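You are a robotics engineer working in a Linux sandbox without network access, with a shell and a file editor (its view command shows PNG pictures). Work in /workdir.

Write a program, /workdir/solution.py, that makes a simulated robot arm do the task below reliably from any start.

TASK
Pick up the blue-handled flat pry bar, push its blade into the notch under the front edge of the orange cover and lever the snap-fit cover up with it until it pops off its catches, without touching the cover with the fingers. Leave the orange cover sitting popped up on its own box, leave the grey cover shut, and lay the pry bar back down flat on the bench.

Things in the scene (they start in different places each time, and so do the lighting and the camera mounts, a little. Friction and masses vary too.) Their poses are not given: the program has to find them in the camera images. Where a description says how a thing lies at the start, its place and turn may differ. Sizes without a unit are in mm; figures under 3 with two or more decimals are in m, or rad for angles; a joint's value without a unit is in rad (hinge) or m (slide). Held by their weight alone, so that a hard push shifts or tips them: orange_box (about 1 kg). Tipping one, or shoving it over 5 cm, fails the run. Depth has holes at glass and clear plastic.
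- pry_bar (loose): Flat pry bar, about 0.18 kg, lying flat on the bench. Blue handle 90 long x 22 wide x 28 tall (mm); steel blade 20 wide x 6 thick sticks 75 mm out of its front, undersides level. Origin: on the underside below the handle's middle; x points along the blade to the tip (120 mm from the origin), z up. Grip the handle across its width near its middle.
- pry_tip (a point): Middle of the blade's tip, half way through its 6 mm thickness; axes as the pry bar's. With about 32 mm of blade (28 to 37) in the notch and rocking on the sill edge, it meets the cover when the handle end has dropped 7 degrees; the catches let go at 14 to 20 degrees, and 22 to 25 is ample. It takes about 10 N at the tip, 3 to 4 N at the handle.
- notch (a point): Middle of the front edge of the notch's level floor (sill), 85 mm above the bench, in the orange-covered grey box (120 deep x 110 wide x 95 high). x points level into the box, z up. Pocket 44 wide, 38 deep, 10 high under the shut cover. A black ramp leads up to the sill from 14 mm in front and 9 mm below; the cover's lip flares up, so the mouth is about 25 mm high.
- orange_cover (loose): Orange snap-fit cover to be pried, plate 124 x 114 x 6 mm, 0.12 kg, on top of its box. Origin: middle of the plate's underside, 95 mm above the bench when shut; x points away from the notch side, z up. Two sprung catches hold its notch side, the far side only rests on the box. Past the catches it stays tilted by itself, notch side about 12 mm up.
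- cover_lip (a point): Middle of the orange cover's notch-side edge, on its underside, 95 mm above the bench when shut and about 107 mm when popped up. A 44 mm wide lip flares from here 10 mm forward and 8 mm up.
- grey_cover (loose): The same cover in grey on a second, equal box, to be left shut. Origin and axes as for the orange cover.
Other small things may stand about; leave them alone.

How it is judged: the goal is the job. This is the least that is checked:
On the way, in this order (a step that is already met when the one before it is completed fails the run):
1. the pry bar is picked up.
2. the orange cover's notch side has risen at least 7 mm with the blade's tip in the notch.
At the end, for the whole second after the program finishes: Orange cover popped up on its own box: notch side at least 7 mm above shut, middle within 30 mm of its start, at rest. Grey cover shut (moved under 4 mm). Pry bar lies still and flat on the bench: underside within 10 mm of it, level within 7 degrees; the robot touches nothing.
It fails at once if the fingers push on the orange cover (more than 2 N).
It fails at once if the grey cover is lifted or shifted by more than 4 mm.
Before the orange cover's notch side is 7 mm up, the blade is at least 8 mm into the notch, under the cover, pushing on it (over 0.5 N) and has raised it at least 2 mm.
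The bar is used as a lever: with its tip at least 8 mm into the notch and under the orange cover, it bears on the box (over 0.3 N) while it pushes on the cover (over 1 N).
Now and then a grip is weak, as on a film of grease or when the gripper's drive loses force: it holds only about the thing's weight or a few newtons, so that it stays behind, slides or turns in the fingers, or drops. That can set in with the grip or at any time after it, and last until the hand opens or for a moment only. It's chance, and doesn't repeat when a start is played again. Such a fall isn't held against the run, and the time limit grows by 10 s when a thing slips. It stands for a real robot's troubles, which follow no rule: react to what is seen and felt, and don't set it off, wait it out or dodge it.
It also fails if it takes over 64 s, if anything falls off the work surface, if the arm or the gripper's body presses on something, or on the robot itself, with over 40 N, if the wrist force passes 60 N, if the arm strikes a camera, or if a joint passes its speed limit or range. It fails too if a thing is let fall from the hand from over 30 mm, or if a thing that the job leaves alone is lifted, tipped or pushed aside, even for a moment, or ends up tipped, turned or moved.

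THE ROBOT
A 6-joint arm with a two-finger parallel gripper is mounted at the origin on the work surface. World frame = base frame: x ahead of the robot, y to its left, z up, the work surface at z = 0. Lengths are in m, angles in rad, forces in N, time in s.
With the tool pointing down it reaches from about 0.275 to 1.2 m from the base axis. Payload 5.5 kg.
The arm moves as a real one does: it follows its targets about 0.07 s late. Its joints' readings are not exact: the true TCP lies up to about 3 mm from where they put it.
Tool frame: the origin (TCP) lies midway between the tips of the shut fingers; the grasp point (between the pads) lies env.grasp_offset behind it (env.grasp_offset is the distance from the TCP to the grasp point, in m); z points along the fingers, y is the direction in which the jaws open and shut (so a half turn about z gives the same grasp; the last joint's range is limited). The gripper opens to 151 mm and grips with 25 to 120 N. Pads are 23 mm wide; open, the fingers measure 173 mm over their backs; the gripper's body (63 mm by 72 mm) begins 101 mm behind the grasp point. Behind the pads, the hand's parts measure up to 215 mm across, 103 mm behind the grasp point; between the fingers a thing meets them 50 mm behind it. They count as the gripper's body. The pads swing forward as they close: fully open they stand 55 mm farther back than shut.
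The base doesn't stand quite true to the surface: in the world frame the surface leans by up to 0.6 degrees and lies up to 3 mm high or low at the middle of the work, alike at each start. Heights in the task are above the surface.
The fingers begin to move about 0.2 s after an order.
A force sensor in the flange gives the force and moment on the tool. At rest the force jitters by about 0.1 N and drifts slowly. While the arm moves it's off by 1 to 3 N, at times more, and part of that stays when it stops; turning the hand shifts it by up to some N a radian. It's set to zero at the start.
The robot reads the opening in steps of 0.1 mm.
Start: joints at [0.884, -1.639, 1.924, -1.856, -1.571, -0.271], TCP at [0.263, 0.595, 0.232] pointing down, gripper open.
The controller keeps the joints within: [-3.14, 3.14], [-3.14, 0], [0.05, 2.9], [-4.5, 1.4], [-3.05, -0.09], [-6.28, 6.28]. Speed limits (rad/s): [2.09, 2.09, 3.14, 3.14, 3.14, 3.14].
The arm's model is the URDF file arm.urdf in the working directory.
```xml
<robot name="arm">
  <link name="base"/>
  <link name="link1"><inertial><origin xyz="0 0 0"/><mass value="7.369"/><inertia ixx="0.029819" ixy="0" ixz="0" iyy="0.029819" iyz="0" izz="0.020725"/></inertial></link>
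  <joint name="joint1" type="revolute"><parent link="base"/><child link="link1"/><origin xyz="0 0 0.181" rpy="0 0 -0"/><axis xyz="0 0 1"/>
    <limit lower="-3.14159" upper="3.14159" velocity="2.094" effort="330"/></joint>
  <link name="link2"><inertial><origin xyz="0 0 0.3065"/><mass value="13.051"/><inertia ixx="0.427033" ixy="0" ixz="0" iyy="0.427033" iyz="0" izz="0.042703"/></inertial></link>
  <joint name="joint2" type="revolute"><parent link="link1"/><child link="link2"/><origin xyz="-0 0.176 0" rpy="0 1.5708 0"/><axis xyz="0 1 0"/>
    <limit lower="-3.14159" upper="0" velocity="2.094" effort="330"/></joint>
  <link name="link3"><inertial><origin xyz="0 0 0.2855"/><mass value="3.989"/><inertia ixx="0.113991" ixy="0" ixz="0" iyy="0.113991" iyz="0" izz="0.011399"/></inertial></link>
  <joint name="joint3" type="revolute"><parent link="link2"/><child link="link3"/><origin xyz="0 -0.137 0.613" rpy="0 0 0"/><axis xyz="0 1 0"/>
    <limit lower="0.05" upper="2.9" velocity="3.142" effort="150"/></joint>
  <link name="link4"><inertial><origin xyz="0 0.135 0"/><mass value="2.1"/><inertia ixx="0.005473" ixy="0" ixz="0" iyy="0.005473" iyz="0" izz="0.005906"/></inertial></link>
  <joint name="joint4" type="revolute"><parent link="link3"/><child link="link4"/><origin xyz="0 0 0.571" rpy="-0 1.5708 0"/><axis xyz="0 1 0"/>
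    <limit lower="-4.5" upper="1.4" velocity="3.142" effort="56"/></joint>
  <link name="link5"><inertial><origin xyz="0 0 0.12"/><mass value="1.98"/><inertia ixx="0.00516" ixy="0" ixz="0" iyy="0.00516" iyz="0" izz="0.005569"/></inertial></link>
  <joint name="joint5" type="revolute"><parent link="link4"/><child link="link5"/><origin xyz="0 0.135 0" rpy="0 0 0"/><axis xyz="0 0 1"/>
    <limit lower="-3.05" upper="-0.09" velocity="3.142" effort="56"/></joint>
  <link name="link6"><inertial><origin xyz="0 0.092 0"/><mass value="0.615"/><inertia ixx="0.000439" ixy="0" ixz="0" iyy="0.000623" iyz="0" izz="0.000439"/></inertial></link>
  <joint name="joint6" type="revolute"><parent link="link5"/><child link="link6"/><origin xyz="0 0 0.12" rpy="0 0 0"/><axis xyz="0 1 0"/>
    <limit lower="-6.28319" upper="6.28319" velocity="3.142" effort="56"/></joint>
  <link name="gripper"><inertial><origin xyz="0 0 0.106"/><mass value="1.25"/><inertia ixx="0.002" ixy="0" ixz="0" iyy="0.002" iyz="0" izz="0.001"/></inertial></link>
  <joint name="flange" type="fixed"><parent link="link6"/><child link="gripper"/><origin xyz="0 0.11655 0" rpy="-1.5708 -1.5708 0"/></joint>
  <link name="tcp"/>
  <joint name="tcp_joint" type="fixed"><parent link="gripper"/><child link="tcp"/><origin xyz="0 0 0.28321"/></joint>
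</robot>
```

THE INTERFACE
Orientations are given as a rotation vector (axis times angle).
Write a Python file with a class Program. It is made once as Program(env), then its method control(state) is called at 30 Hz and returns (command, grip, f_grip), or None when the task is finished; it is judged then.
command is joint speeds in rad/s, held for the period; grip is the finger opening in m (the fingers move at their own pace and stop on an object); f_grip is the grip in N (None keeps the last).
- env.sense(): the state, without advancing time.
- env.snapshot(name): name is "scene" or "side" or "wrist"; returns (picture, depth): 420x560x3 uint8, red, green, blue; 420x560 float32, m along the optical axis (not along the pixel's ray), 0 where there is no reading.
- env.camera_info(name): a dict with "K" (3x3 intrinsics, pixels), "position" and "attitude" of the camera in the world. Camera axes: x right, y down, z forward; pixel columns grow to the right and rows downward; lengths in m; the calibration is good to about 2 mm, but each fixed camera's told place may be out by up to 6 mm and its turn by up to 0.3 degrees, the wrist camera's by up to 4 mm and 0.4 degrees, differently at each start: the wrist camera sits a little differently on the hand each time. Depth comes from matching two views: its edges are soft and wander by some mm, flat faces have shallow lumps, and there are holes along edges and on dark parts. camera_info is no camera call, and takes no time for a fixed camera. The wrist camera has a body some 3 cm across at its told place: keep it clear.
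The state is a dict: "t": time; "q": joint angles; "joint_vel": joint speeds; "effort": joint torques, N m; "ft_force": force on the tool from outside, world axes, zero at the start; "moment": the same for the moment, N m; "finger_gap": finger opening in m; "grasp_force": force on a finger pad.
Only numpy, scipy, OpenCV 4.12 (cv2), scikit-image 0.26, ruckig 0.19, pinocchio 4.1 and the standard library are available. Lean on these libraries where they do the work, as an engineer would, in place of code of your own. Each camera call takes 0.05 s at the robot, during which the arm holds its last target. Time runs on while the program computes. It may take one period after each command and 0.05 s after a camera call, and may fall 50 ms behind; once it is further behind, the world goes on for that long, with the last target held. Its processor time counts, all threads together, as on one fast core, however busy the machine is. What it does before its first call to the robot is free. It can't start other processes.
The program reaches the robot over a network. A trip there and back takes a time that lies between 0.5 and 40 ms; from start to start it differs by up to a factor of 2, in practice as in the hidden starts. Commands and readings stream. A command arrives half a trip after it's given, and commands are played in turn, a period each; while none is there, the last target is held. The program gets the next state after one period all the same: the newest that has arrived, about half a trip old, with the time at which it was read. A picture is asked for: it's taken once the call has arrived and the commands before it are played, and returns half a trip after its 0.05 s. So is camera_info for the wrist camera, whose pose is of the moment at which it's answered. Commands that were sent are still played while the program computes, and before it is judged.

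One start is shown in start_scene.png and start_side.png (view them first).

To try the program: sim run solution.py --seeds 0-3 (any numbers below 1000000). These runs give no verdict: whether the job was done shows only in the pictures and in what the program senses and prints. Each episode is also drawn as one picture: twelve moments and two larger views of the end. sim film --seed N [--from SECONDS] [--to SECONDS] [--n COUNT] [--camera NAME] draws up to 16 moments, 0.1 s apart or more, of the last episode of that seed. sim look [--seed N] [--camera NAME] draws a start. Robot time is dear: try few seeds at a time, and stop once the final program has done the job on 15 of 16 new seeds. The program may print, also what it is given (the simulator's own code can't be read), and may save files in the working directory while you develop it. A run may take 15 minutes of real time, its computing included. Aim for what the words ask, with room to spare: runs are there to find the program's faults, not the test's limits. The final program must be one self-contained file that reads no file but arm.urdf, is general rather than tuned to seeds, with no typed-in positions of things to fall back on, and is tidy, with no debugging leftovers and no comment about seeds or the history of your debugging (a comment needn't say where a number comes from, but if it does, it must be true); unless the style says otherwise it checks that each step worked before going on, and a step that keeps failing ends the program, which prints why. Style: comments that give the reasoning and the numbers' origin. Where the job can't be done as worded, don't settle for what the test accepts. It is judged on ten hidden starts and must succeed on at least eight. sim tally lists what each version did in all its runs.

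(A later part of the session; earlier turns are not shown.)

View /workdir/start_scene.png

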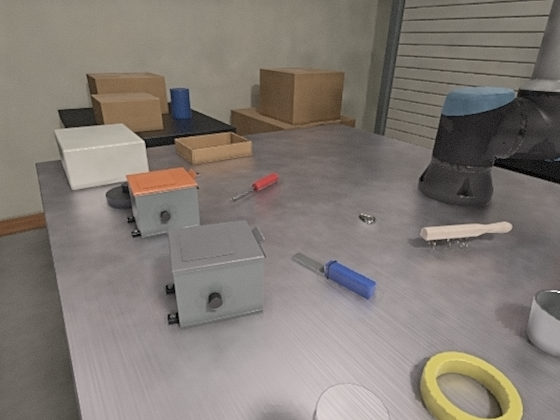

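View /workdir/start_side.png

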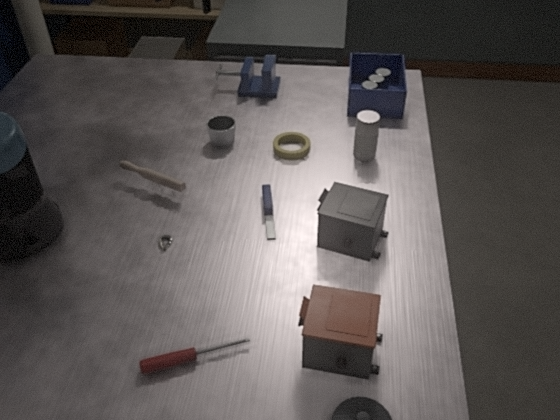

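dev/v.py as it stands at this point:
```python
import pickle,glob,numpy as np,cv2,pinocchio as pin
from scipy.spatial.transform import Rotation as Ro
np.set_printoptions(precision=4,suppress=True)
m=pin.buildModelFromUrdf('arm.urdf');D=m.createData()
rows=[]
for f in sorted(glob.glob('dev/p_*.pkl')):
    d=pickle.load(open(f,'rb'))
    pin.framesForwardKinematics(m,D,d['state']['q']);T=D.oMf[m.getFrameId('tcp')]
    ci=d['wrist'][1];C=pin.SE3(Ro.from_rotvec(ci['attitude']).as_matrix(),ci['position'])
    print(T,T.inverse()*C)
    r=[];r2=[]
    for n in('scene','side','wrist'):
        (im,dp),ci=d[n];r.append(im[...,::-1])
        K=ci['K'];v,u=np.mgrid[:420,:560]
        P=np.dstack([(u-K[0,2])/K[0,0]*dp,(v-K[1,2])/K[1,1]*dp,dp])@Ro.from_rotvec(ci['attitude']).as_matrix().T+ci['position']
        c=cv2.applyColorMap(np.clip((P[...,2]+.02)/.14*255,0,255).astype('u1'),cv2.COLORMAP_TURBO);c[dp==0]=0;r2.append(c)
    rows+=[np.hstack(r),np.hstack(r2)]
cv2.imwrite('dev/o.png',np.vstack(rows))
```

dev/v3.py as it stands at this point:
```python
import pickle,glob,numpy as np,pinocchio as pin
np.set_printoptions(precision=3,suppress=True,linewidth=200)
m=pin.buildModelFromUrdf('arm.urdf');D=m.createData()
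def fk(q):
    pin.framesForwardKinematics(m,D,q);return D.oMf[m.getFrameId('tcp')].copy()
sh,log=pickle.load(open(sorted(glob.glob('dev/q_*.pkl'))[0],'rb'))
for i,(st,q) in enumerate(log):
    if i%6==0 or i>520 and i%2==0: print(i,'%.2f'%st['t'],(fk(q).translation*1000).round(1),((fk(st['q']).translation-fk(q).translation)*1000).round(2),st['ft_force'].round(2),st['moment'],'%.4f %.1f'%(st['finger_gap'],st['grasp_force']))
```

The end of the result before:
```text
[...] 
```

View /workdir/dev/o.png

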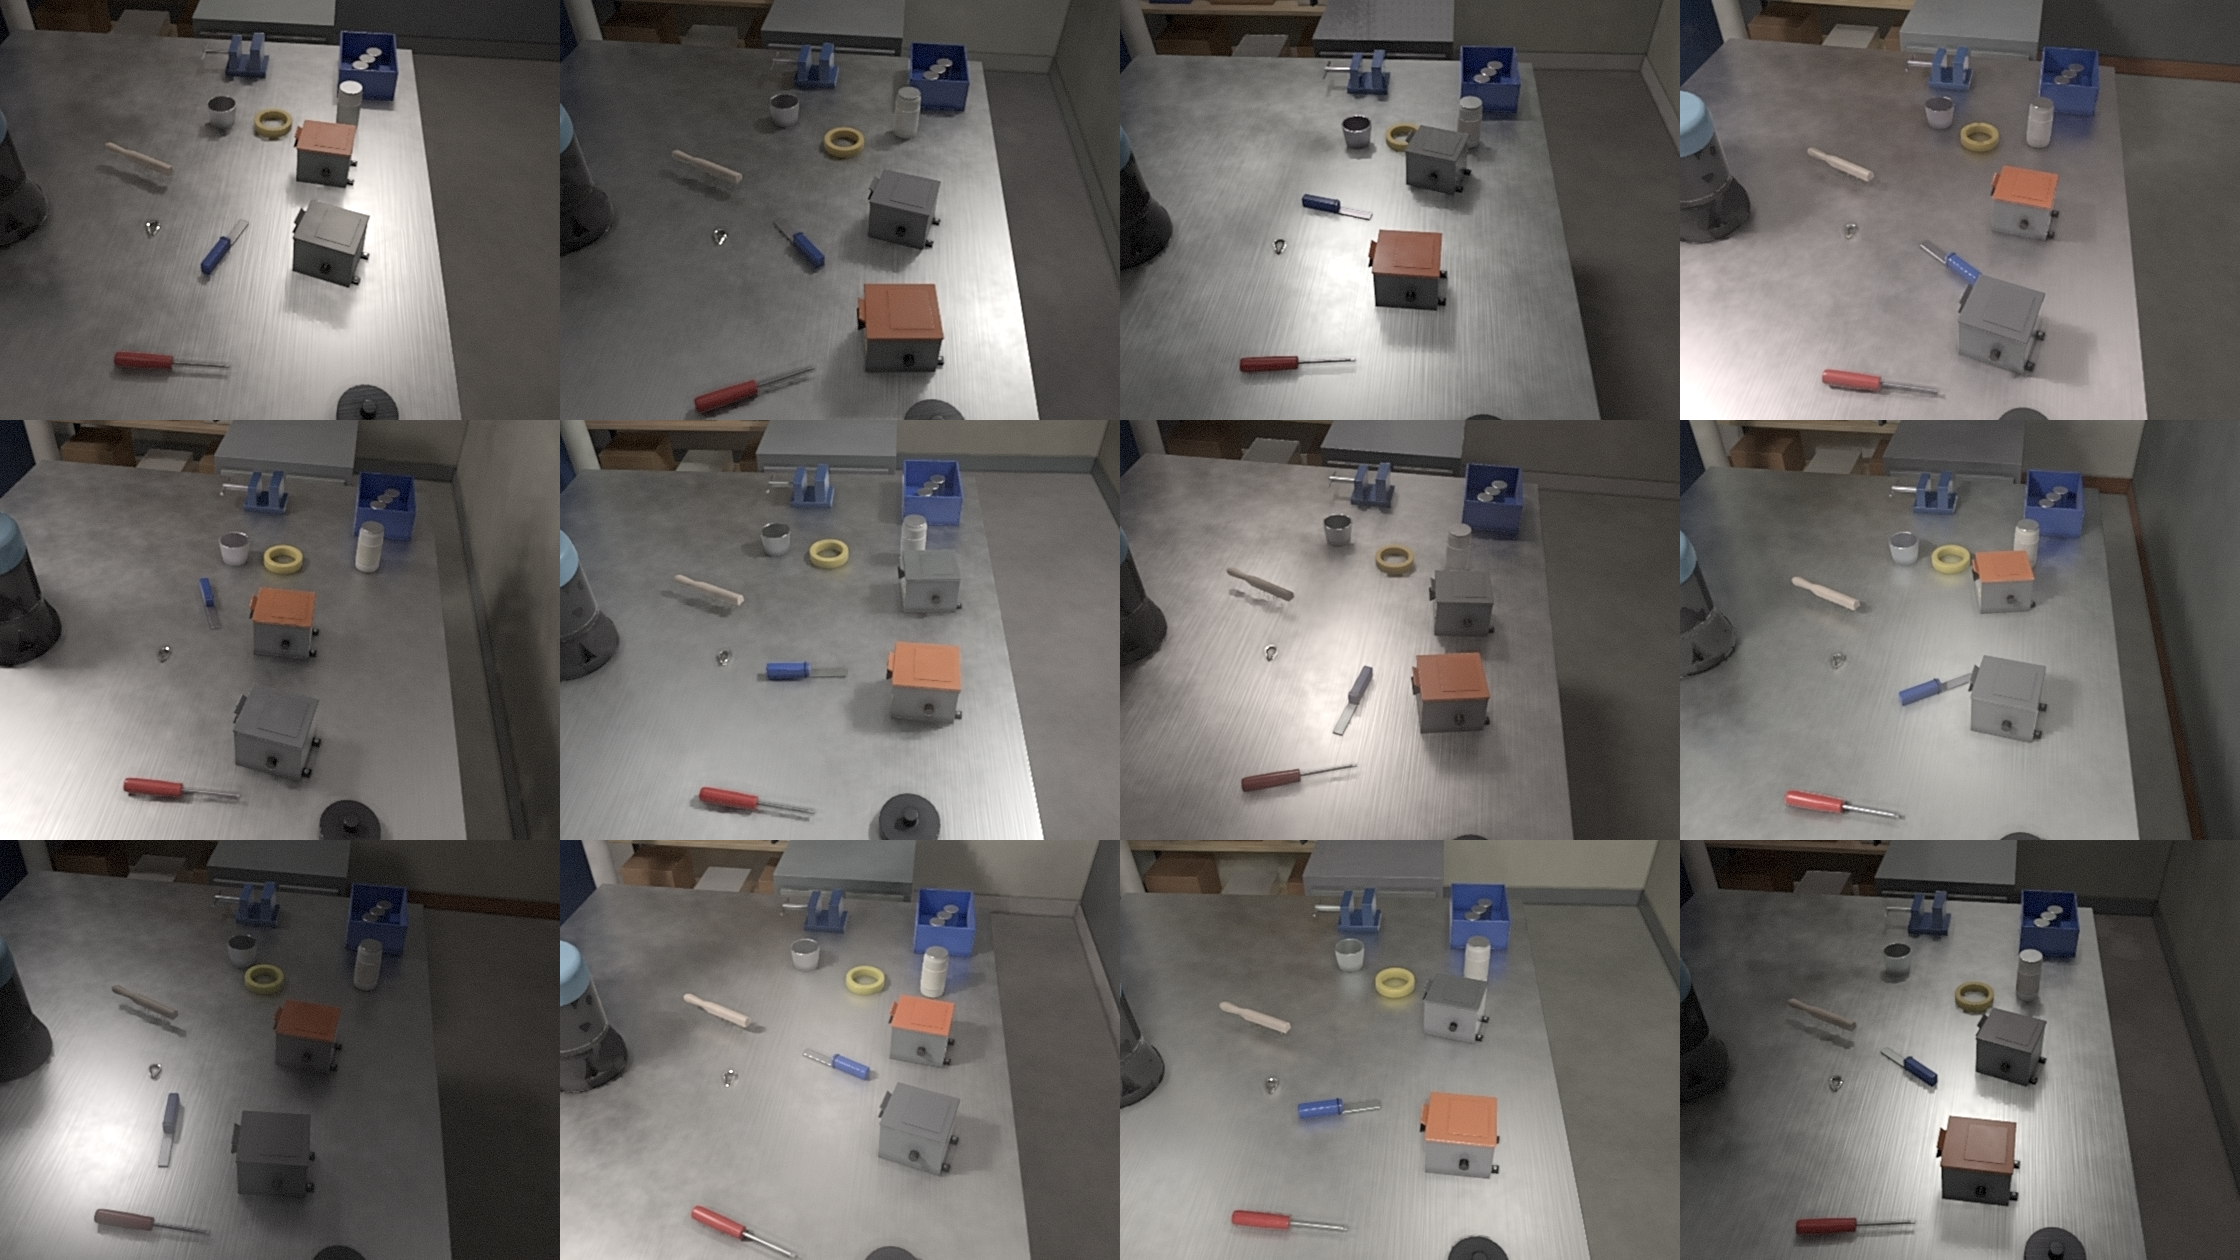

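```bash
cd /workdir; cat > solution.py <<'E'
"""Pop the orange snap-fit cover with the pry bar, then lay the bar down again.

The fixed cameras only say where to look. The cover, the bar on the bench and the bar in the
hand are all measured with the wrist camera. The cover is measured with the hand turned as it
will be at the notch, so the camera's mounting error is the same for blade and notch and cancels.

The job is written as generators that yield one joint target per control period.
Units are m, rad, N and s. A positive pitch lowers a frame's x axis.
"""
from collections import deque

import cv2
import numpy as np
import pinocchio as pin
import ruckig
from scipy.optimize import least_squares
from scipy.spatial.transform import Rotation

DT = 1 / 30

# Sizes from the task. The bar's origin is on its underside, below the handle's middle.
HANDLE_END, HANDLE_TOP, HANDLE_WIDTH = 0.045, 0.028, 0.022
TIP, BLADE_TOP = 0.120, 0.006
COVER_HALF = np.array([0.062, 0.057])
COVER_TOP = 0.101                      # 95 mm box and 6 mm plate
SILL_X, SILL_Z = -0.060, 0.085         # from the box's middle and from the bench
LIP_HALF_WIDTH = 0.022

DEPTH = 0.032                          # blade in the notch, as the task advises (28 to 37 mm)
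PLAY = 0.002                           # centres the 6 mm blade in the 10 mm pocket
STANDOFF = 0.030                       # tip before the sill: 16 mm clear of the ramp
LEVER_ANGLE = np.radians(24)           # the task calls 22 to 25 degrees ample
HANDLE_PUSH = 4.0                      # a free lever needs 3 to 4 N at the handle
POPPED_RISE = 0.008                    # a popped cover stands about 12 mm up, 7 mm is required

# The wrist moment puts the bar's centre of mass about 20 mm ahead of the handle's middle. A grip
# near it keeps the bar level even when weak. Fingertips 7 mm up clear the bench despite the
# camera's 4 mm error. Tool x points along the blade, so that the camera sees the blade.
GRIP = pin.SE3(np.diag([1.0, -1.0, -1.0]), np.array([0.016, 0.0, 0.007]))
GRIP_FORCE, LIGHT_GRIP_FORCE = 80.0, 25.0
WIDE_OPEN = 0.150                      # takes the fingers out of the camera's view
AJAR = 0.044                           # 11 mm each side of the handle: slim next to a box
EMPTY_GAP = 0.010                      # the squeezed handle reads about 17 mm

CARRY_HEIGHT = 0.135                   # the covers' lips reach about 110 mm, 120 mm when popped
LOOK_HEIGHT = 0.190                    # TCP height at which the camera sees a whole cover or bar
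ATTEMPTS = 4


class Setback(Exception):
    """A step did not work, and another try may."""


class Failure(Exception):
    """The job cannot go on."""


def frame(position, yaw=0.0, pitch=0.0):
    return pin.SE3(Rotation.from_euler("ZY", [yaw, pitch]).as_matrix(), np.array(position, float))


def shift(x=0.0, y=0.0, z=0.0):
    return frame([x, y, z])


def yaw_of(pose):
    return np.arctan2(pose.rotation[1, 0], pose.rotation[0, 0])


def pitch_of(pose):
    return -np.arcsin(pose.rotation[2, 0])


def local(pose, points):
    return (points - pose.translation) @ pose.rotation


def at_height(pose, z):
    return shift(z=z - pose.translation[2]) * pose


def fit_plane(points):
    """Coefficients of z = a x + b y + c, fitted without the outliers."""
    terms = np.c_[points[:, :2], np.ones(len(points))]
    error = np.abs(points[:, 2] - np.median(points[:, 2]))
    for _ in range(5):
        keep = error <= 2.5 * np.median(error)
        plane = np.linalg.lstsq(terms[keep], points[keep, 2], rcond=None)[0]
        error = np.abs(terms @ plane - points[:, 2])
    return plane


def footprint(points):
    """Middle, length, width and heading of the smallest rectangle round the points."""
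    middle, (a, b), angle = cv2.minAreaRect((points[:, :2] * 1000).astype(np.float32))
    return np.array(middle) / 1000, max(a, b) / 1000, min(a, b) / 1000, np.radians(angle + 90 * (b > a))


def erode(mask, size):
    return cv2.erode(mask.astype(np.uint8), np.ones((size, size), np.uint8)) > 0


class Picture:
    """One snapshot as world points with colour masks."""

    def __init__(self, rgb, depth, info):
        k = info["K"]
        row, column = np.indices(depth.shape)
        rays = np.dstack([(column - k[0, 2]) / k[0, 0], (row - k[1, 2]) / k[1, 1], np.ones(depth.shape)])
        self.eye = np.asarray(info["position"])
        self.rays = rays @ Rotation.from_rotvec(info["attitude"]).as_matrix().T
        self.points = self.eye + self.rays * depth[..., None]
        self.valid = depth > 0
        # Colour ratios hardly change with the lighting; the constant mutes noise in dark parts.
        red, green, blue = cv2.split(cv2.GaussianBlur(rgb, (3, 3), 0).astype(np.float32))
        self.blue = (blue - np.maximum(red, green)) / (blue + 30) > 0.15
        self.orange = ((red - green) / (red + 20) > 0.17) & (green > 0.85 * blue)

    def blobs(self, mask, least):
        """The mask's connected parts of at least so many pixels, largest first."""
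        count, labels, stats, _ = cv2.connectedComponentsWithStats(mask.astype(np.uint8))
        areas = stats[:, cv2.CC_STAT_AREA]
        return [labels == i for i in sorted(range(1, count), key=lambda i: -areas[i]) if areas[i] >= least]

    def on_plane(self, mask, plane):
        """Where the pixels' rays meet a plane: colour edges are sharper than depth edges."""
        normal, rays = np.array([-plane[0], -plane[1], 1.0]), self.rays[mask]
        return self.eye + rays * ((plane[2] - self.eye @ normal) / (rays @ normal))[:, None]

    def bench_height(self, near):
        points = self.points[::3, ::3][self.valid[::3, ::3]]
        points = points[(np.abs(points[:, 2]) < 0.02) & (np.linalg.norm(points[:, :2] - near[:2], axis=1) < 0.2)]
        if len(points) < 200:
            raise Failure("the wrist camera does not see the bench")
        return fit_plane(points) @ [near[0], near[1], 1.0]


def sightings(picture, colour, heights, lengths, widest):
    """Rough places of things in reach that have the colour, height and size."""
    found = []
    for blob in picture.blobs(colour & picture.valid, 25):
        points = picture.points[blob]
        middle = np.median(points, axis=0)
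        off = np.linalg.norm(points - middle, axis=1)
        points = points[off <= np.percentile(off, 90)]     # soft depth edges throw points far off
        _, length, width, _ = footprint(points)
        if (heights[0] < middle[2] and np.percentile(points[:, 2], 95) < heights[1]
                and lengths[0] < length < lengths[1] and width < widest
                and 0.25 < np.hypot(*middle[:2]) < 1.1):
            found.append(middle)
    return found


def cover_sightings(picture):
    return sightings(picture, picture.orange, (0.080, 0.130), (0.080, 0.180), 0.160)


def handle_sightings(picture):
    return sightings(picture, picture.blue, (0.0, 0.050), (0.025, 0.120), 0.050)


def fit_cover(picture):
    """Pose of the middle of the orange cover's top face, x away from the lip; None if not seen."""
    mask = picture.orange & ~(picture.valid & (picture.points[..., 2] < 0.06))
    blobs = picture.blobs(mask, 8000)
    if not blobs:
        return None
    outline = max(cv2.findContours(blobs[0].astype(np.uint8), cv2.RETR_EXTERNAL, cv2.CHAIN_APPROX_NONE)[0], key=len)
    filled = cv2.drawContours(np.zeros(mask.shape, np.uint8), [outline], 0, 1, cv2.FILLED)
    # The plate's middle carries a raised panel, so its height is taken from a ring near the rim.
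    plane = fit_plane(picture.points[erode(filled, 13) & ~erode(filled, 41) & picture.valid])
    edge = picture.on_plane((outline[:, 0, 1], outline[:, 0, 0]), plane)
    middle, _, _, yaw = footprint(edge)
    # The lip is on one of the short sides and makes that end of the outline the narrow one.
    x, y, _ = local(frame([*middle, 0], yaw), edge).T
    if np.ptp(y[x > x.max() - 0.005]) < np.ptp(y[x < x.min() + 0.005]):
        yaw += np.pi
    start = (frame([*middle, 0], yaw) * shift(0.005)).translation
    x, y, _ = local(frame(start, yaw), edge).T
    edge = edge[(x > 0) | (np.abs(y) > LIP_HALF_WIDTH + 0.004)]

    def distance(p):
        return (np.abs(local(frame([p[0], p[1], 0], p[2]), edge)[:, :2]) - COVER_HALF).max(axis=1)

    fit = least_squares(distance, [*start[:2], yaw], loss="cauchy", f_scale=0.001)
    if np.median(np.abs(fit.fun)) > 0.002:
        return None
    x, y, yaw = fit.x
    return frame([x, y, plane @ [x, y, 1]], yaw, -np.arctan(plane[:2] @ [np.cos(yaw), np.sin(yaw)]))


def fit_handle(points):
    """Bar pose from blue points alone; which end has the blade is left open."""
    top = points
    for _ in range(4):
        middle = top.mean(axis=0)
        axis = np.linalg.eigh(np.cov(top.T))[1][:, 2]
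        pose = frame(middle, np.arctan2(axis[1], axis[0]), -np.arcsin(axis[2]))
        z = local(pose, points)[:, 2]
        top = points[np.abs(z - np.percentile(z, 70)) < 0.003]
    return pose * shift(z=np.median(local(pose, top)[:, 2]) - HANDLE_TOP)


def fit_blade(pose, points, blue):
    """Refine a bar pose on handle and blade together. Returns it and how much is blade, 0 to 1."""
    share = 0.0
    for tolerance in (0.005, 0.003, 0.002):
        x, y, z = local(pose, points).T
        spine = np.abs(y) < 0.007
        body = spine & (np.abs(x) < 0.070) & (z > (HANDLE_TOP + BLADE_TOP) / 2) & (z < HANDLE_TOP + 0.004)
        if body.sum() < 100:
            return pose, 0.0
        pose = pose * shift(np.percentile(x[body], 99.5) - HANDLE_END)
        x, y, z = local(pose, points).T
        ahead = (x > HANDLE_END + 0.007) & (x < TIP - 0.005)
        blade = ahead & (np.abs(y) < 0.018) & (np.abs(z - BLADE_TOP) < min(tolerance, 0.003))
        handle = blue & (np.abs(x) < HANDLE_END - 0.005) & (np.abs(y) < 0.018) & (np.abs(z - HANDLE_TOP) < tolerance)
        if (handle & spine).sum() < 100:
            return pose, 0.0
        # Only the blade's first 30 mm are counted: the rest may be under the cover.
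        root = ahead & spine & (x < HANDLE_END + 0.030) & (z < HANDLE_TOP + 0.010)
        share = (blade & root).sum() / max(root.sum(), 100)
        both = handle | blade
        turn, aside = np.polyfit(x[both], y[both], 1)
        both &= spine
        slope, above = np.polyfit(x[both], z[both] - np.where(handle[both], HANDLE_TOP, BLADE_TOP), 1)
        pose = frame(pose.act(np.array([0, aside, above])), yaw_of(pose) + turn, pitch_of(pose) - slope)
    return pose, share


def fit_bar(picture, near):
    """Pose of the bar, right way up, within 0.3 m of a place; None if not seen."""
    mask = picture.blue & picture.valid & (np.linalg.norm(picture.points - near, axis=2) < 0.3)
    for blob in picture.blobs(erode(mask, 3), 400)[:4]:
        pose = fit_handle(picture.points[blob])
        close = picture.valid & (np.linalg.norm(picture.points - pose.translation, axis=2) < 0.16)
        ends = (pose, frame(pose.translation, yaw_of(pose) + np.pi, -pitch_of(pose)))
        pose, share = max((fit_blade(end, picture.points[close], picture.blue[close]) for end in ends),
                          key=lambda fit: fit[1])
        if share > 0.5:
            return pose
    return None


def cover_front(picture, notch):
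    """From the strip of cover that is in view at the notch: how far its front edge has been
    pushed in and how far it has risen; None if not seen."""
    x, y, z = np.moveaxis(local(notch, picture.points), 2, 0)
    top = COVER_TOP - SILL_Z
    strip = (picture.orange & picture.valid & (z > top - 0.004)
             & (np.abs(y) > LIP_HALF_WIDTH + 0.008) & (np.abs(y) < COVER_HALF[1] - 0.008))
    if strip.sum() < 300:
        return None
    edge = np.percentile(x[strip], 1)
    # The cover tilts about its far edge, so a point's rise is scaled up to the front edge.
    rise = np.median((z[strip] - top) / (1 - (x[strip] - edge) / (2 * COVER_HALF[0])))
    return edge - (-COVER_HALF[0] - SILL_X), rise


class Arm:
    """Kinematics from the URDF."""

    def __init__(self):
        self.model = pin.buildModelFromUrdf("arm.urdf")
        self.data = self.model.createData()
        self.tcp = self.model.getFrameId("tcp")

    def pose(self, q):
        pin.framesForwardKinematics(self.model, self.data, q)
        return self.data.oMf[self.tcp].copy()

    def solve(self, pose, q):
        for _ in range(30):
            error = pin.log(self.pose(q).actInv(pose)).vector
            if np.abs(error).max() < 1e-6:
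                return q
            q = q + np.linalg.solve(pin.computeFrameJacobian(self.model, self.data, q, self.tcp), error)
        raise Failure("a pose is out of the arm's reach")

    def in_range(self, q):
        return np.all(q > self.model.lowerPositionLimit + 0.02) and np.all(q < self.model.upperPositionLimit - 0.02)


class ForceSensor:
    """The wrist force without its offset, which is fixed in the sensor and so turns with the hand."""

    def __init__(self):
        self.recent = deque(maxlen=5)
        self.unloaded = []
        self.offset = np.zeros(3)
        self.zero = np.zeros(3)

    def feed(self, rotation, force):
        self.recent.append((rotation, np.array(force)))

    def mean(self, count):
        return np.mean([force - rotation @ self.offset for rotation, force in list(self.recent)[-count:]], axis=0)

    def learn(self):
        """Refit the offset. Call at rest with the hand empty."""
        self.unloaded.append((self.recent[-1][0], np.mean([force for _, force in self.recent], axis=0)))
        rotations, forces = (np.array(column) for column in zip(*self.unloaded))
        turns, changes = (rotations - rotations.mean(axis=0)).reshape(-1, 3), (forces - forces.mean(axis=0)).ravel()
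        self.offset = np.linalg.solve(turns.T @ turns + 0.01 * np.eye(3), turns.T @ changes)
        self.tare()

    def tare(self):
        self.zero = self.mean(5)

    def read(self):
        return self.mean(2) - self.zero


class Program:
    def __init__(self, env):
        self.env = env
        self.arm = Arm()
        self.sensor = ForceSensor()
        self.state = env.sense()
        self.target = np.array(self.state["q"])
        self.opening, self.squeeze = WIDE_OPEN, GRIP_FORCE
        self.held = None          # the bar in the hand's frame, while it is held
        self.home = None          # where the bar lay at the start: a place known to be free
        self.notch = None
        self.shut_height = None
        self.popped = False
        self.box_touched = False
        self.steps = self.job()

    def control(self, state):
        self.state = state
        self.sensor.feed(self.hand().rotation, state["ft_force"])
        try:
            target = next(self.steps, None)
        except Failure as failure:
            self.say(f"giving up: {failure}")
            return None
        if target is None:
            return None
        speeds, self.target = (target - self.target) / DT, target
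        return speeds, self.opening, self.squeeze

    def say(self, text):
        print(f"{self.state['t']:5.1f} s  {text}")

    # Motion

    def hand(self):
        return self.arm.pose(self.state["q"])

    def aim(self):
        return self.arm.pose(self.target)

    def wait(self, seconds):
        for _ in range(round(seconds / DT)):
            yield self.target

    def path(self, goal, pivot):
        """Hand poses for s from 0 to 1: the pivot (in the hand's frame) goes straight while the
        hand turns about it. Also returns the distance and the angle."""
        start = self.aim()
        first, last = start.act(pivot), goal.act(pivot)
        turn = pin.log3(goal.rotation @ start.rotation.T)
        if abs(turn[2]) > 1.5 and abs(self.target[5] - turn[2]) > 4.5:    # go round the other way: joint 6 ends at 6.28
            turn *= 1 - 2 * np.pi / np.linalg.norm(turn)

        def pose(s):
            rotation = pin.exp3(s * turn) @ start.rotation
            return pin.SE3(rotation, first + s * (last - first) - rotation @ pivot)

        return pose, max(np.linalg.norm(last - first), 1e-4), max(np.linalg.norm(turn), 1e-4)

    def move(self, goal, speed=0.4, spin=1.8, pivot=np.zeros(3), limit=15.0, until=None, give=None):
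        """Move the hand to a pose. Returns True if until() stopped it early. A force over the limit
        or a lost bar stops it with a Setback. give(force) is a velocity by which the hand yields."""
        pose, distance, angle = self.path(goal, pivot)
        joints = [self.target]
        for s in np.linspace(0.1, 1, 10):
            joints.append(self.arm.solve(pose(s), joints[-1]))
        if not all(self.arm.in_range(q) for q in joints):
            raise Failure("a move would pass a joint's range")
        joint_time = (10 * np.abs(np.diff(joints, axis=0)) / (0.75 * self.arm.model.velocityLimit)).max()

        timer, plan, now = ruckig.Ruckig(1, DT), ruckig.InputParameter(1), ruckig.OutputParameter(1)
        rate = 1 / max(distance / speed, angle / spin, joint_time)
        ramp = min(1.0 / distance, 5.0 / angle, rate / 0.15)      # 1 m/s2 adds only a tenth to the bar's weight
        plan.current_position, plan.target_position = [0.0], [1.0]
        plan.max_velocity, plan.max_acceleration, plan.max_jerk = [rate], [ramp], [ramp / 0.1]

        yielded, trouble, stopped, running = np.zeros(3), None, False, True
        while running:
            force = self.sensor.read()
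            if not stopped:
                if self.held is not None and self.state["finger_gap"] < EMPTY_GAP:
                    trouble = "the bar slid out of the fingers"
                elif np.linalg.norm(force) > limit or np.linalg.norm(yielded) > 0.008:
                    trouble = f"unexpected contact ({np.linalg.norm(force):.0f} N, gave way {1000 * np.linalg.norm(yielded):.0f} mm)"
                if trouble or (until and until()):
                    stopped = True
                    plan.control_interface = ruckig.ControlInterface.Velocity
                    plan.max_acceleration, plan.max_jerk = [3 * ramp], [3 * ramp / DT]
            if give:
                yielded += give(force) * DT
            running = timer.update(plan, now) == ruckig.Result.Working
            now.pass_to_input(plan)
            yield self.arm.solve(shift(*yielded) * pose(now.new_position[0]), self.target)
        if trouble:
            raise Setback(trouble)
        return stopped

    def travel(self, goal, height, **options):
        """Rise to a height, cross over, and end above the goal."""
        if self.aim().translation[2] < height - 0.01:
            yield from self.move(at_height(self.aim(), height), **options)
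        yield from self.move(at_height(goal, height), **options)

    def move_bar(self, bar, **options):
        return (yield from self.move(bar * self.held.inverse(), **options))

    def carry(self, bar):
        """Take the bar, level, to above a place, over everything on the bench."""
        goal = at_height(bar, CARRY_HEIGHT) * self.held.inverse()
        yield from self.travel(goal, goal.translation[2])

    @staticmethod
    def compliance(deadband, push=0.0):
        """A yielding law for move(). Against the bench the arm has a stiffness of about 18 N/mm and
        the loop lags by about 0.15 s, so 0.3 mm/s per N stays stable."""
        def give(force):
            error = force - [0.0, 0.0, push]
            return 0.0003 * (error - np.clip(error, -np.array(deadband), deadband))
        return give

    # Looking

    def snap(self, camera):
        return Picture(*self.env.snapshot(camera), self.env.camera_info(camera))

    def look(self):
        yield from self.wait(0.27)     # the arm settles and the force sensor gets readings at rest
        return self.snap("wrist")

    def look_down(self, place, yaw):
        """With the empty hand pointing down, the clear part of the view is centred 35 mm along tool x."""
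        yield from self.travel(frame(place, yaw) * shift(-0.035) * pin.SE3(GRIP.rotation, np.zeros(3)), LOOK_HEIGHT)
        picture = yield from self.look()
        self.sensor.learn()
        return picture

    def inspect_cover(self, place, yaw):
        """Measure the cover from above, with the hand turned as it will be at the notch."""
        for _ in range(ATTEMPTS):
            picture = yield from self.look_down(place, yaw)
            cover = fit_cover(picture)
            if cover is None:
                place = next(iter(cover_sightings(picture)), place)
                continue
            askew = abs(np.angle(np.exp(1j * (yaw_of(cover) - yaw))))
            place, yaw = cover.translation, yaw_of(cover)
            if askew < 0.15:           # leaves at most 0.6 mm of the camera's 4 mm error
                break
        else:
            raise Failure("the wrist camera cannot make out the orange cover")
        front = cover.act(np.array([-COVER_HALF[0], 0.0, 0.0]))[2]
        if self.shut_height is None:
            self.shut_height = front
        rise = front - self.shut_height
        self.popped, self.box_touched = rise > POPPED_RISE, False
        self.notch = frame([*place[:2], self.shut_height], yaw) * shift(SILL_X, 0, SILL_Z - COVER_TOP)
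        self.say(f"cover at {place[0]:.3f}, {place[1]:.3f}, heading {np.degrees(yaw):.0f} deg, notch side {1000 * rise:.1f} mm up")

    def find_bar(self, places):
        """Look for the bar at the places, then wherever the fixed cameras see a blue handle.
        Returns its pose and whether it lies flat on the bench."""
        def candidates():
            yield from places
            seen = handle_sightings(self.snap("scene")) + handle_sightings(self.snap("side"))
            yield from sorted(seen, key=lambda place: np.linalg.norm(place - self.notch.translation))[:3]
            yield self.notch.act(np.array([-TIP, 0.0, 0.0]))

        for place in candidates():
            picture = yield from self.look_down(place, yaw_of(self.aim()))
            bar = fit_bar(picture, np.array([place[0], place[1], 0.0]))
            if bar is not None:
                above = bar.translation[2] - picture.bench_height(bar.translation)
                return bar, abs(above) < 0.004 and abs(pitch_of(bar)) < np.radians(3)
        raise Failure("the pry bar is nowhere to be seen lying right way up")

    def inspect_grip(self):
        """Measure the bar in the hand. Returns the picture, and whether the bar has slipped."""
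        picture = yield from self.look()
        hand = self.hand()
        bar = fit_bar(picture, hand.translation) if self.state["finger_gap"] > EMPTY_GAP else None
        if bar is None:
            return picture, True
        before, self.held = self.held, hand.actInv(bar)
        change = before.actInv(self.held)
        # Closing fingers centre the bar sideways; a weak grip shows along the pads or as a tilt.
        slid = np.hypot(*(change.act(GRIP.translation) - GRIP.translation)[[0, 2]])
        tilt = abs(pitch_of(change))
        slipped = slid > 0.004 or tilt > np.radians(2.5)
        if slipped:
            self.say(f"the bar moved in the fingers by {1000 * slid:.1f} mm and {np.degrees(tilt):.1f} deg")
        return picture, slipped

    def require_grip(self):
        picture, slipped = yield from self.inspect_grip()
        if slipped or self.state["grasp_force"] < GRIP_FORCE / 2:
            raise Setback("the grip is not firm")
        return picture

    # The steps of the job

    def blade_at(self, depth, lift=PLAY):
        """The level bar with its tip so far past the sill's edge."""
        return self.notch * shift(depth - TIP, 0, lift)

    def pick_up(self, bar):
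        self.opening, self.squeeze = AJAR, GRIP_FORCE
        yield from self.move(at_height(bar * GRIP, CARRY_HEIGHT))
        # A second look with the hand turned as it will grip: the first may have seen only a part.
        picture = yield from self.look()
        self.sensor.learn()
        closer = fit_bar(picture, bar.translation)
        bar = bar if closer is None else closer
        if self.home is None:
            self.home = bar
        yield from self.move(shift(z=0.03) * bar * GRIP, speed=0.25, limit=10.0)
        yield from self.move(bar * GRIP, speed=0.06, limit=10.0)
        self.opening = 0.0
        yield from self.wait(0.7)
        if not EMPTY_GAP < self.state["finger_gap"] < HANDLE_WIDTH + 0.004:
            raise Setback("the fingers did not close on the handle")
        self.held = GRIP.inverse()
        if self.in_notch():
            return
        # The pads swing forward as they close and press the bar on the bench with up to 20 N.
        yield from self.move(shift(z=0.025) * self.aim(), speed=0.08, limit=35.0)
        yield from self.require_grip()
        self.sensor.tare()

    def in_notch(self):
        x, y, z = self.notch.actInv((self.hand() * self.held).act(np.array([TIP, 0.0, 0.0])))
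        return -STANDOFF + 0.005 < x < 0.05 and abs(y) < LIP_HALF_WIDTH + 0.01 and abs(z) < 0.03

    def insert(self):
        yield from self.carry(self.blade_at(-STANDOFF))
        yield from self.move_bar(self.blade_at(-STANDOFF), speed=0.15, limit=8.0)
        yield from self.require_grip()
        yield from self.move_bar(self.blade_at(-STANDOFF))
        self.sensor.tare()
        self.box_touched = True
        # The box weighs about 10 N, so a few N would push it along.
        blocked = yield from self.move_bar(self.blade_at(DEPTH), speed=0.035, give=self.compliance([1.5] * 3),
                                           until=lambda: self.sensor.read() @ self.notch.rotation[:, 0] < -3.5)
        front = cover_front((yield from self.require_grip()), self.notch)
        if front is None:
            raise Setback("the cover is not in view at the notch")
        self.notch = self.notch * shift(front[0])
        depth = self.notch.actInv(self.hand() * self.held).translation[0] + TIP
        self.say(f"blade {1000 * depth:.1f} mm into the notch")
        if abs(depth - DEPTH) > 0.004:
            raise Setback("the blade met something" if blocked else "the blade is not at the right depth")

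    def lever(self):
        """Rock the bar on the sill's edge. The hand keeps pushing the handle down, so the sill
        carries that push and the cover's, and small errors in the pivot do no harm."""
        touched = yield from self.move(shift(z=-PLAY - 0.004) * self.aim(), speed=0.003,
                                       until=lambda: self.sensor.read()[2] > HANDLE_PUSH / 2)
        if not touched:
            raise Setback("the blade does not rest on the sill")
        hand = self.aim()
        goal = self.notch * frame([0, 0, 0], pitch=-LEVER_ANGLE) * self.notch.actInv(hand)
        # The sensor's offset along the fingers is not learnt, and shows sideways as the hand tilts.
        yield from self.move(goal, spin=0.12, pivot=hand.actInv(self.notch.translation), limit=25.0,
                             give=self.compliance([3.0, 3.0, 0.0], HANDLE_PUSH))

    def withdraw(self):
        """Level the blade about the sill, see whether the cover stays up, and back out."""
        hand = self.hand()
        depth = TIP - (hand * self.held).actInv(self.notch.translation)[0]
        gently = dict(limit=25.0, give=self.compliance([3.0] * 3))
        yield from self.move_bar(self.blade_at(min(depth, DEPTH)), speed=0.03, spin=0.4,
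                                 pivot=hand.actInv(self.notch.translation), **gently)
        picture, _ = yield from self.inspect_grip()
        front = cover_front(picture, self.notch)
        if front is not None:
            self.popped = front[1] > POPPED_RISE
            self.say(f"the cover's notch side stays {1000 * front[1]:.1f} mm up")
        yield from self.move_bar(self.blade_at(-STANDOFF), speed=0.07, **gently)

    def lay_down(self):
        """Set the bar down where it was found, levelled by how it now sits in the hand."""
        bar = self.hand() * self.held
        if np.linalg.norm((bar.translation - self.home.translation)[:2]) > 0.02:
            yield from self.carry(self.home)
        yield from self.move_bar(shift(z=0.035) * self.home, speed=0.25)
        yield from self.inspect_grip()
        self.sensor.tare()
        # A bar that has slid up between the pads leaves the fingertips to meet the bench first.
        goal = self.home * self.held.inverse()
        goal = at_height(goal, max(goal.translation[2], self.home.translation[2] + 0.004))

        def landed():
            return self.sensor.read()[2] > 3.0

        if not (yield from self.move(shift(z=0.003) * goal, speed=0.05, until=landed)):
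            yield from self.move(shift(z=-0.004) * goal, speed=0.005, until=landed, limit=25.0)

    def put_away(self):
        """From wherever the last step ended: get the bar onto the bench and the hand clear."""
        for _ in range(ATTEMPTS):
            if self.held is None or self.state["finger_gap"] < EMPTY_GAP:
                break
            try:
                yield from self.inspect_grip()
                if self.in_notch():
                    yield from self.withdraw()
                yield from self.lay_down()
                break
            except Setback as setback:
                self.say(f"setback: {setback}")
        else:
            raise Failure("the bar cannot be laid down")
        self.held, self.opening = None, AJAR
        yield from self.wait(0.5)
        self.sensor.tare()
        yield from self.move(at_height(self.aim(), LOOK_HEIGHT), limit=35.0)
        self.opening = WIDE_OPEN

    def job(self):
        yield from self.wait(0.17)
        self.sensor.learn()
        pictures = [self.snap("side"), self.snap("scene")]
        covers = [place for picture in pictures for place in cover_sightings(picture)]
        if not covers:
            raise Failure("no camera sees the orange cover")
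        handles = [place for picture in pictures for place in handle_sightings(picture)]
        handles.sort(key=lambda place: np.linalg.norm(place - covers[0]))
        try:
            yield from self.inspect_cover(covers[0], 0.0)
            bar, _ = yield from self.find_bar(handles[:1])
            for _ in range(ATTEMPTS):
                try:
                    yield from self.pick_up(bar)
                    if not self.popped and not self.in_notch():
                        yield from self.insert()
                        yield from self.lever()
                except Setback as setback:
                    self.say(f"setback: {setback}")
                yield from self.put_away()
                bar, flat = yield from self.find_bar([self.aim().act(np.array([0.015, 0.0, 0.0]))])
                if self.box_touched:
                    yield from self.inspect_cover(self.notch.act(np.array([-SILL_X, 0.0, 0.0])), yaw_of(self.notch))
                if self.popped and flat:
                    self.say("done: the cover is popped and the bar lies flat on the bench")
                    return
        except Setback as setback:
            raise Failure(f"{setback} while moving the empty hand") from None
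        raise Failure(f"{'the bar is not flat' if self.popped else 'the cover is still shut'} after {ATTEMPTS} tries")
E
cat > dev/t1.py <<'E'
import sys;sys.path.insert(0,'.')
from solution import *
import pickle,glob,time
np.set_printoptions(precision=3,suppress=True,linewidth=200)
for f in sorted(glob.glob('dev/p_*.pkl')):
    d=pickle.load(open(f,'rb'))
    for n in('side','scene'):
        p=Picture(*d[n][0],d[n][1]); print(n,cover_sightings(p),handle_sightings(p))
A=Arm()
def s(T): return None if T is None else (T.translation*1000,np.degrees(yaw_of(T)).round(2),np.degrees(pitch_of(T)).round(2))
for f in sorted(glob.glob('dev/q_*.pkl')):
    sh,log=pickle.load(open(f,'rb'))
    for k,(im,dp,ci,st) in sh.items():
        if k in('side','scene','sheld'):continue
        t=time.time();p=Picture(im,dp,ci);H=A.pose(st['q']);b=fit_bar(p,H.translation*[1,1,0])
        print(k,s(fit_cover(p)),s(b),b and s(GRIP*H.actInv(b)),b and p.bench_height(b.translation),round(time.time()-t,3))
E
python3 dev/t1.py
```

```text
side [array([ 0.569, -0.171,  0.098])] [array([ 0.541, -0.006,  0.021])]
scene [array([ 0.579, -0.146,  0.094])] [array([0.546, 0.015, 0.016])]
side [array([0.71 , 0.094, 0.097])] [array([ 0.448, -0.126,  0.018])]
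scene [array([0.717, 0.108, 0.102])] [array([ 0.46 , -0.102,  0.025])]
side [array([0.699, 0.229, 0.097])] [array([ 0.495, -0.084,  0.021]), array([0.435, 0.665, 0.013])]
scene [array([0.701, 0.244, 0.093])] [array([ 0.495, -0.057,  0.014])]
side [array([ 0.717, -0.24 ,  0.098])] [array([ 0.536, -0.04 ,  0.016])]
scene [array([ 0.722, -0.215,  0.1  ])] []
side [array([ 0.618, -0.105,  0.104])] [array([0.401, 0.113, 0.018])]
scene [] [array([0.416, 0.131, 0.015])]
side [array([0.702, 0.08 , 0.103])] [array([ 0.596, -0.094,  0.022])]
scene [array([0.715, 0.106, 0.101])] [array([ 0.615, -0.097,  0.027])]
side [array([0.588, 0.077, 0.1  ])] [array([0.39 , 0.203, 0.02 ])]
scene [array([0.597, 0.099, 0.101])] [array([0.393, 0.219, 0.02 ])]
side [array([ 0.754, -0.1  ,  0.101])] [array([ 0.481, -0.053,  0.018])]
scene [array([ 0.764, -0.08 ,  0.1  ])] [array([ 0.487, -0.034,  0.016])]
side [array([ 0.722, -0.104,  0.094])] []
scene [array([ 0.729, -0.084,  0.1  ])] [array([ 0.554, -0.054,  0.02 ])]
side [array([0.677, 0.247, 0.093])] [array([ 0.532, -0.096,  0.022])]
scene [array([0.681, 0.289, 0.098])] []
side [array([0.653, 0.106, 0.105])] [array([0.444, 0.657, 0.025])]
scene [array([0.663, 0.125, 0.099])] [array([ 0.416, -0.108,  0.013])]
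side [array([0.748, 0.145, 0.1  ])] [array([0.6  , 0.047, 0.021])]
scene [array([0.752, 0.162, 0.097])] [array([0.581, 0.067, 0.019])]
side [array([ 0.726, -0.161,  0.104])] [array([ 0.452, -0.082,  0.02 ])]
scene [array([ 0.737, -0.141,  0.097])] [array([ 0.463, -0.065,  0.013])]
side [array([ 0.664, -0.251,  0.106])] [array([0.514, 0.028, 0.027])]
scene [array([ 0.658, -0.196,  0.102])] [array([0.511, 0.053, 0.017])]
cover (array([711.145,  99.88 , 101.238]), np.float64(-8.41), np.float64(-0.38)) None None None 0.053
bar None (array([ 444.875, -113.89 ,   -0.788]), np.float64(42.47), np.float64(-0.19)) (array([  13.06 ,   12.974, -163.791]), np.float64(42.47), np.float64(-0.19)) -0.0007960015623895362 0.048
bar2 None (array([ 444.837, -113.898,   -1.051]), np.float64(42.34), np.float64(0.09)) (array([   3.581,   -0.453, -114.052]), np.float64(-0.16), np.float64(0.09)) -0.0009743400315508615 0.049
pre None (array([ 445.221, -114.766,   -1.259]), np.float64(42.28), np.float64(0.14)) (array([ 3.278, -1.353, -0.823]), np.float64(-0.21), np.float64(0.14)) -0.0011774879926286833 0.082
held0 None (array([ 444.509, -113.714,   -1.307]), np.float64(41.55), np.float64(0.15)) (array([ 3.226,  1.03 , -1.725]), np.float64(-0.94), np.float64(0.18)) -0.001288859388112137 0.068
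held None (array([ 443.863, -112.704,   81.041]), np.float64(41.45), np.float64(0.2)) (array([ 3.712,  0.907, -1.799]), np.float64(-1.04), np.float64(0.19)) -0.0010255122692303595 0.052
held2 None (array([ 447.273, -109.995,   76.917]), np.float64(41.6), np.float64(-22.71)) (array([ 3.629,  0.611, -1.804]), np.float64(-0.82), np.float64(0.2)) -0.0020212843176530436 0.053
cover (array([ 565.029, -154.785,  100.674]), np.float64(16.02), np.float64(-0.15)) (array([531.666,   3.884,  -1.217]), np.float64(-124.04), np.float64(-0.27)) (array([   8.506,  156.748, -184.212]), np.float64(-124.04), np.float64(-0.27)) -0.0009907501697687029 0.042
bar (array([ 565.428, -153.858,  100.438]), np.float64(15.9), np.float64(-0.13)) (array([523.838,  -8.118,  -1.562]), np.float64(-121.83), np.float64(-0.25)) (array([  -2.279,   -3.019, -164.562]), np.float64(-121.83), np.float64(-0.25)) -0.0012823811192138445 0.048
bar2 None (array([534.553,   0.179,  -1.437]), np.float64(-123.92), np.float64(-0.21)) (array([  59.74 ,    5.554, -114.435]), np.float64(-6.9), np.float64(-0.21)) -0.0013663606408522364 0.049
pre None (array([534.248,  -0.068,  -1.61 ]), np.float64(-124.28), np.float64(-0.22)) (array([ 60.098,   5.393, -13.11 ]), np.float64(-7.26), np.float64(-0.22)) -0.0015785575785719702 0.068
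held0 None (array([532.151,   1.144,  -1.726]), np.float64(-119.88), np.float64(-0.25)) (array([ 60.189,   1.632, -14.315]), np.float64(-2.86), np.float64(-0.28)) -0.0017340534766401563 0.069
held None (array([530.828,   2.239,  67.328]), np.float64(-119.48), np.float64(1.31)) (array([ 59.581,   1.438, -15.546]), np.float64(-2.46), np.float64(1.31)) -0.0014819079437249812 0.057
held2 None (array([528.158,  -2.373,  86.086]), np.float64(-119.48), np.float64(-21.57)) (array([ 59.572,   1.123, -15.55 ]), np.float64(-2.29), np.float64(1.33)) -0.0007449519554552399 0.056
```

```bash
cd /workdir; python3 - <<'E'
s=open('solution.py').read()
old=s[s.index("        spine = np.abs(y) < 0.007\n"):s.index("        x, y, z = local(pose, points).T\n        ahead")]
new='''        spine = np.abs(y) < 0.007
        # The handle's front is the place that best parts its high points from the blade's low ones.
        run = spine & (x > 0) & (x < 0.085) & (z > -0.010) & (z < HANDLE_TOP + 0.005)
        if run.sum() < 100:
            return pose, 0.0
        order = np.argsort(x[run])
        votes = np.cumsum(np.sign(z[run][order] - (HANDLE_TOP + BLADE_TOP) / 2))
        pose = pose * shift(x[run][order][np.argmax(votes)] - HANDLE_END)
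'''
s=s.replace(old,new)
s=s.replace("sightings(picture, picture.orange, (0.080","sightings(picture, picture.orange & (picture.points[..., 2] > 0.06), (0.080")
s=s.replace('''            yield from sorted(seen, key=lambda place: np.linalg.norm(place - self.notch.translation))[:3]
            yield self.notch.act(np.array([-TIP, 0.0, 0.0]))
''','''            yield from by_nearness(seen, self.notch.translation)[:2]
            for side in (0.0, 0.25, -0.25):
                yield self.notch.act(np.array([-TIP, side, 0.0]))
''')
s=s.replace('''        handles.sort(key=lambda place: np.linalg.norm(place - covers[0]))
''','').replace("self.find_bar(handles[:1])","self.find_bar(by_nearness(handles, self.notch.translation)[:1])")
s=s.replace('''def fit_cover(''','''def by_nearness(places, notch):
    """Nearest first. Blue things over half a metre from the notch are taken for bench clutter."""
    return sorted((place for place in places if np.linalg.norm(place - notch) < 0.5),
                  key=lambda place: np.linalg.norm(place - notch))


def fit_cover(''')
s=s.replace('''then wherever the fixed cameras see a blue handle.
        Returns its pose''','''then wherever the fixed cameras see a blue handle, then
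        in front of the box. Returns its pose''')
open('solution.py','w').write(s)
E
python3 dev/t1.py | tail -14 | cut -c1-220
cat > dev/t2.py <<'E'
import sys;sys.path.insert(0,'.')
from solution import *
np.set_printoptions(precision=3,suppress=True,linewidth=200)
A=Arm();q0=np.array([0,-1.639,1.924,-1.856,-1.571,0])
for c,y in(((.565,-.155),.28),((.56,.08),0),((.54,.08),0.3),((.54,-.08),-0.3),((.75,.1),0)):
    n=frame([*c,.085],y)*shift(-.06)
    q=A.solve(n*shift(-.15)*GRIP,q0);q2=A.solve(n*frame([0,0,0],0,-LEVER_ANGLE)*shift(-.088)*GRIP,q)
    A.pose(q2);print(q,q2,A.data.oMi[4].translation,A.data.oMi[5].translation)
E
python3 dev/t2.py
cat > dev/rec.txt <<'E'


import pickle as _pk, time as _tm
_Base = Program
class Program(_Base):
    def __init__(s, env):
        s.shots=[]; s.log=[]; s.key=None; _Base.__init__(s, env)
    def snap(s, cam):
        im,dp=s.env.snapshot(cam); ci=s.env.camera_info(cam); s.shots.append((cam,im,dp,ci,s.state))
        return Picture(im,dp,ci)
    def control(s, st):
        r=_Base.control(s,st)
        g=s.steps; names=[]
        while g is not None and getattr(g,'gi_frame',None) is not None: names.append(g.gi_code.co_name); g=g.gi_yieldfrom
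        s.names=names
        s.log.append((st,s.target.copy(),s.sensor.read(),'/'.join(names[1:]),s.notch and s.notch.homogeneous,s.held and s.held.homogeneous))
        if r is None:
            k='r_%d'%int(_tm.time()*1000); print(k); _pk.dump((s.shots,s.log),open('/workdir/dev/%s.pkl'%k,'wb'))
        return r
E
cat solution.py dev/rec.txt > dev/rec.py; sim run dev/rec.py --seeds 0-1
```

```text
cover (array([711.145,  99.88 , 101.238]), np.float64(-8.41), np.float64(-0.38)) None None None 0.043
bar None (array([ 445.301, -113.484,   -0.785]), np.float64(42.46), np.float64(-0.18)) (array([  13.486,   13.381, -163.789]), np.float64(42.46), np.float64(-0.18)) -0.0007944779115818721 0.044
bar2 None (array([ 444.537, -114.188,   -1.054]), np.float64(42.34), np.float64(0.09)) (array([   3.164,   -0.465, -114.055]), np.float64(-0.15), np.float64(0.09)) -0.0009733463485848844 0.05
pre None (array([ 445.053, -114.913,   -1.259]), np.float64(42.27), np.float64(0.14)) (array([ 3.055, -1.348, -0.824]), np.float64(-0.22), np.float64(0.14)) -0.0011768133735012985 0.089
held0 None (array([ 444.504, -113.716,   -1.308]), np.float64(41.55), np.float64(0.15)) (array([ 3.221,  1.031, -1.726]), np.float64(-0.94), np.float64(0.18)) -0.0012888511181787113 0.072
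held None (array([ 443.692, -112.839,   81.04 ]), np.float64(41.43), np.float64(0.2)) (array([ 3.495,  0.923, -1.799]), np.float64(-1.06), np.float64(0.19)) -0.0010252944971524877 0.059
held2 None (array([ 447.051, -110.177,   76.794]), np.float64(41.6), np.float64(-22.71)) (array([ 3.318,  0.626, -1.806]), np.float64(-0.82), np.float64(0.2)) -0.0020208203154418775 0.056
cover (array([ 565.029, -154.785,  100.674]), np.float64(16.02), np.float64(-0.15)) (array([531.577,   3.762,  -1.217]), np.float64(-124.05), np.float64(-0.28)) (array([   8.416,  156.626, -184.211]), np.float64(-124.05)
bar (array([ 565.428, -153.858,  100.438]), np.float64(15.9), np.float64(-0.13)) (array([531.171,   3.274,  -1.597]), np.float64(-122.06), np.float64(-0.25)) (array([   5.055,    8.374, -164.596]), np.float64(-122.06), n
bar2 None (array([534.46 ,   0.035,  -1.439]), np.float64(-123.92), np.float64(-0.21)) (array([  59.911,    5.537, -114.437]), np.float64(-6.9), np.float64(-0.21)) -0.0013656315755280826 0.052
pre None (array([534.105,  -0.288,  -1.608]), np.float64(-124.27), np.float64(-0.22)) (array([ 60.358,   5.365, -13.108]), np.float64(-7.25), np.float64(-0.22)) -0.0015780404538516266 0.069
held0 None (array([532.048,   0.976,  -1.723]), np.float64(-119.88), np.float64(-0.26)) (array([ 60.386,   1.617, -14.313]), np.float64(-2.85), np.float64(-0.28)) -0.0017334589571390193 0.073
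held None (array([530.665,   1.947,  67.319]), np.float64(-119.46), np.float64(1.31)) (array([ 59.916,   1.426, -15.555]), np.float64(-2.43), np.float64(1.32)) -0.0014806033761966628 0.058
held2 None (array([527.951,  -2.726,  86.245]), np.float64(-119.45), np.float64(-21.58)) (array([ 60.01 ,   1.099, -15.563]), np.float64(-2.26), np.float64(1.32)) -0.0007436012523342889 0.054
[-0.918 -1.964  2.428 -2.035 -1.571 -1.198] [-1.18  -2.035  2.604 -2.189 -1.155 -1.45 ] [ 0.115 -0.176  0.421] [ 0.239 -0.125  0.421]
[-0.268 -2.116  2.499 -1.954 -1.571 -0.268] [-0.38  -2.271  2.76  -2.452 -1.419 -0.35 ] [ 0.116 -0.004  0.381] [0.166 0.121 0.381]
[-0.448 -2.172  2.52  -1.919 -1.571 -0.748] [-0.75  -2.426  2.75  -2.112 -1.21  -1.01 ] [ 0.084 -0.025  0.401] [0.176 0.074 0.401]
[-0.575 -2.172  2.52  -1.919 -1.571 -0.275] [-0.704 -2.37   2.778 -2.367 -1.41  -0.372] [ 0.09  -0.025  0.382] [0.177 0.078 0.382]
[-0.135 -1.684  2.234 -2.12  -1.571 -0.135] [-0.165 -1.686  2.489 -2.788 -1.504 -0.151] [ 0.328 -0.015  0.379] [0.35  0.118 0.379]
seed 0: ran (33.71 s, 0.5 s of it while the program computed)
  peaks (forces smoothed over 0.04 s; joint_speed as a share of its limit): {'wrist_N': 20.58, 'joint_speed': 0.73}
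  printed:
      2.7 s  cover at 0.711, 0.100, heading -8 deg, notch side 0.0 mm up
     14.2 s  blade 29.5 mm into the notch
     20.5 s  the bar moved in the fingers by 4.9 mm and 6.3 deg
     22.5 s  the cover's notch side stays 11.2 mm up
     32.3 s  cover at 0.714, 0.100, heading -7 deg, notch side 11.8 mm up
     32.3 s  done: the cover is popped and the bar lies flat on the bench
    r_1799214008721
seed 1: ran (29.44 s, 0.56 s of it while the program computed)
  peaks (forces smoothed over 0.04 s; joint_speed as a share of its limit): {'wrist_N': 18.49, 'joint_speed': 0.71}
  printed:
      4.0 s  cover at 0.564, -0.155, heading 16 deg, notch side 0.0 mm up
     16.9 s  blade 79.7 mm into the notch
     16.9 s  setback: the blade is not at the right depth
     28.0 s  cover at 0.567, -0.154, heading 15 deg, notch side 11.8 mm up
     28.0 s  done: the cover is popped and the bar lies flat on the bench
    r_1799213999573
seed 0 drawn, picture: /workdir/pics/film_18_0.png
seed 1 drawn, picture: /workdir/pics/film_18_1.png
2 run
```

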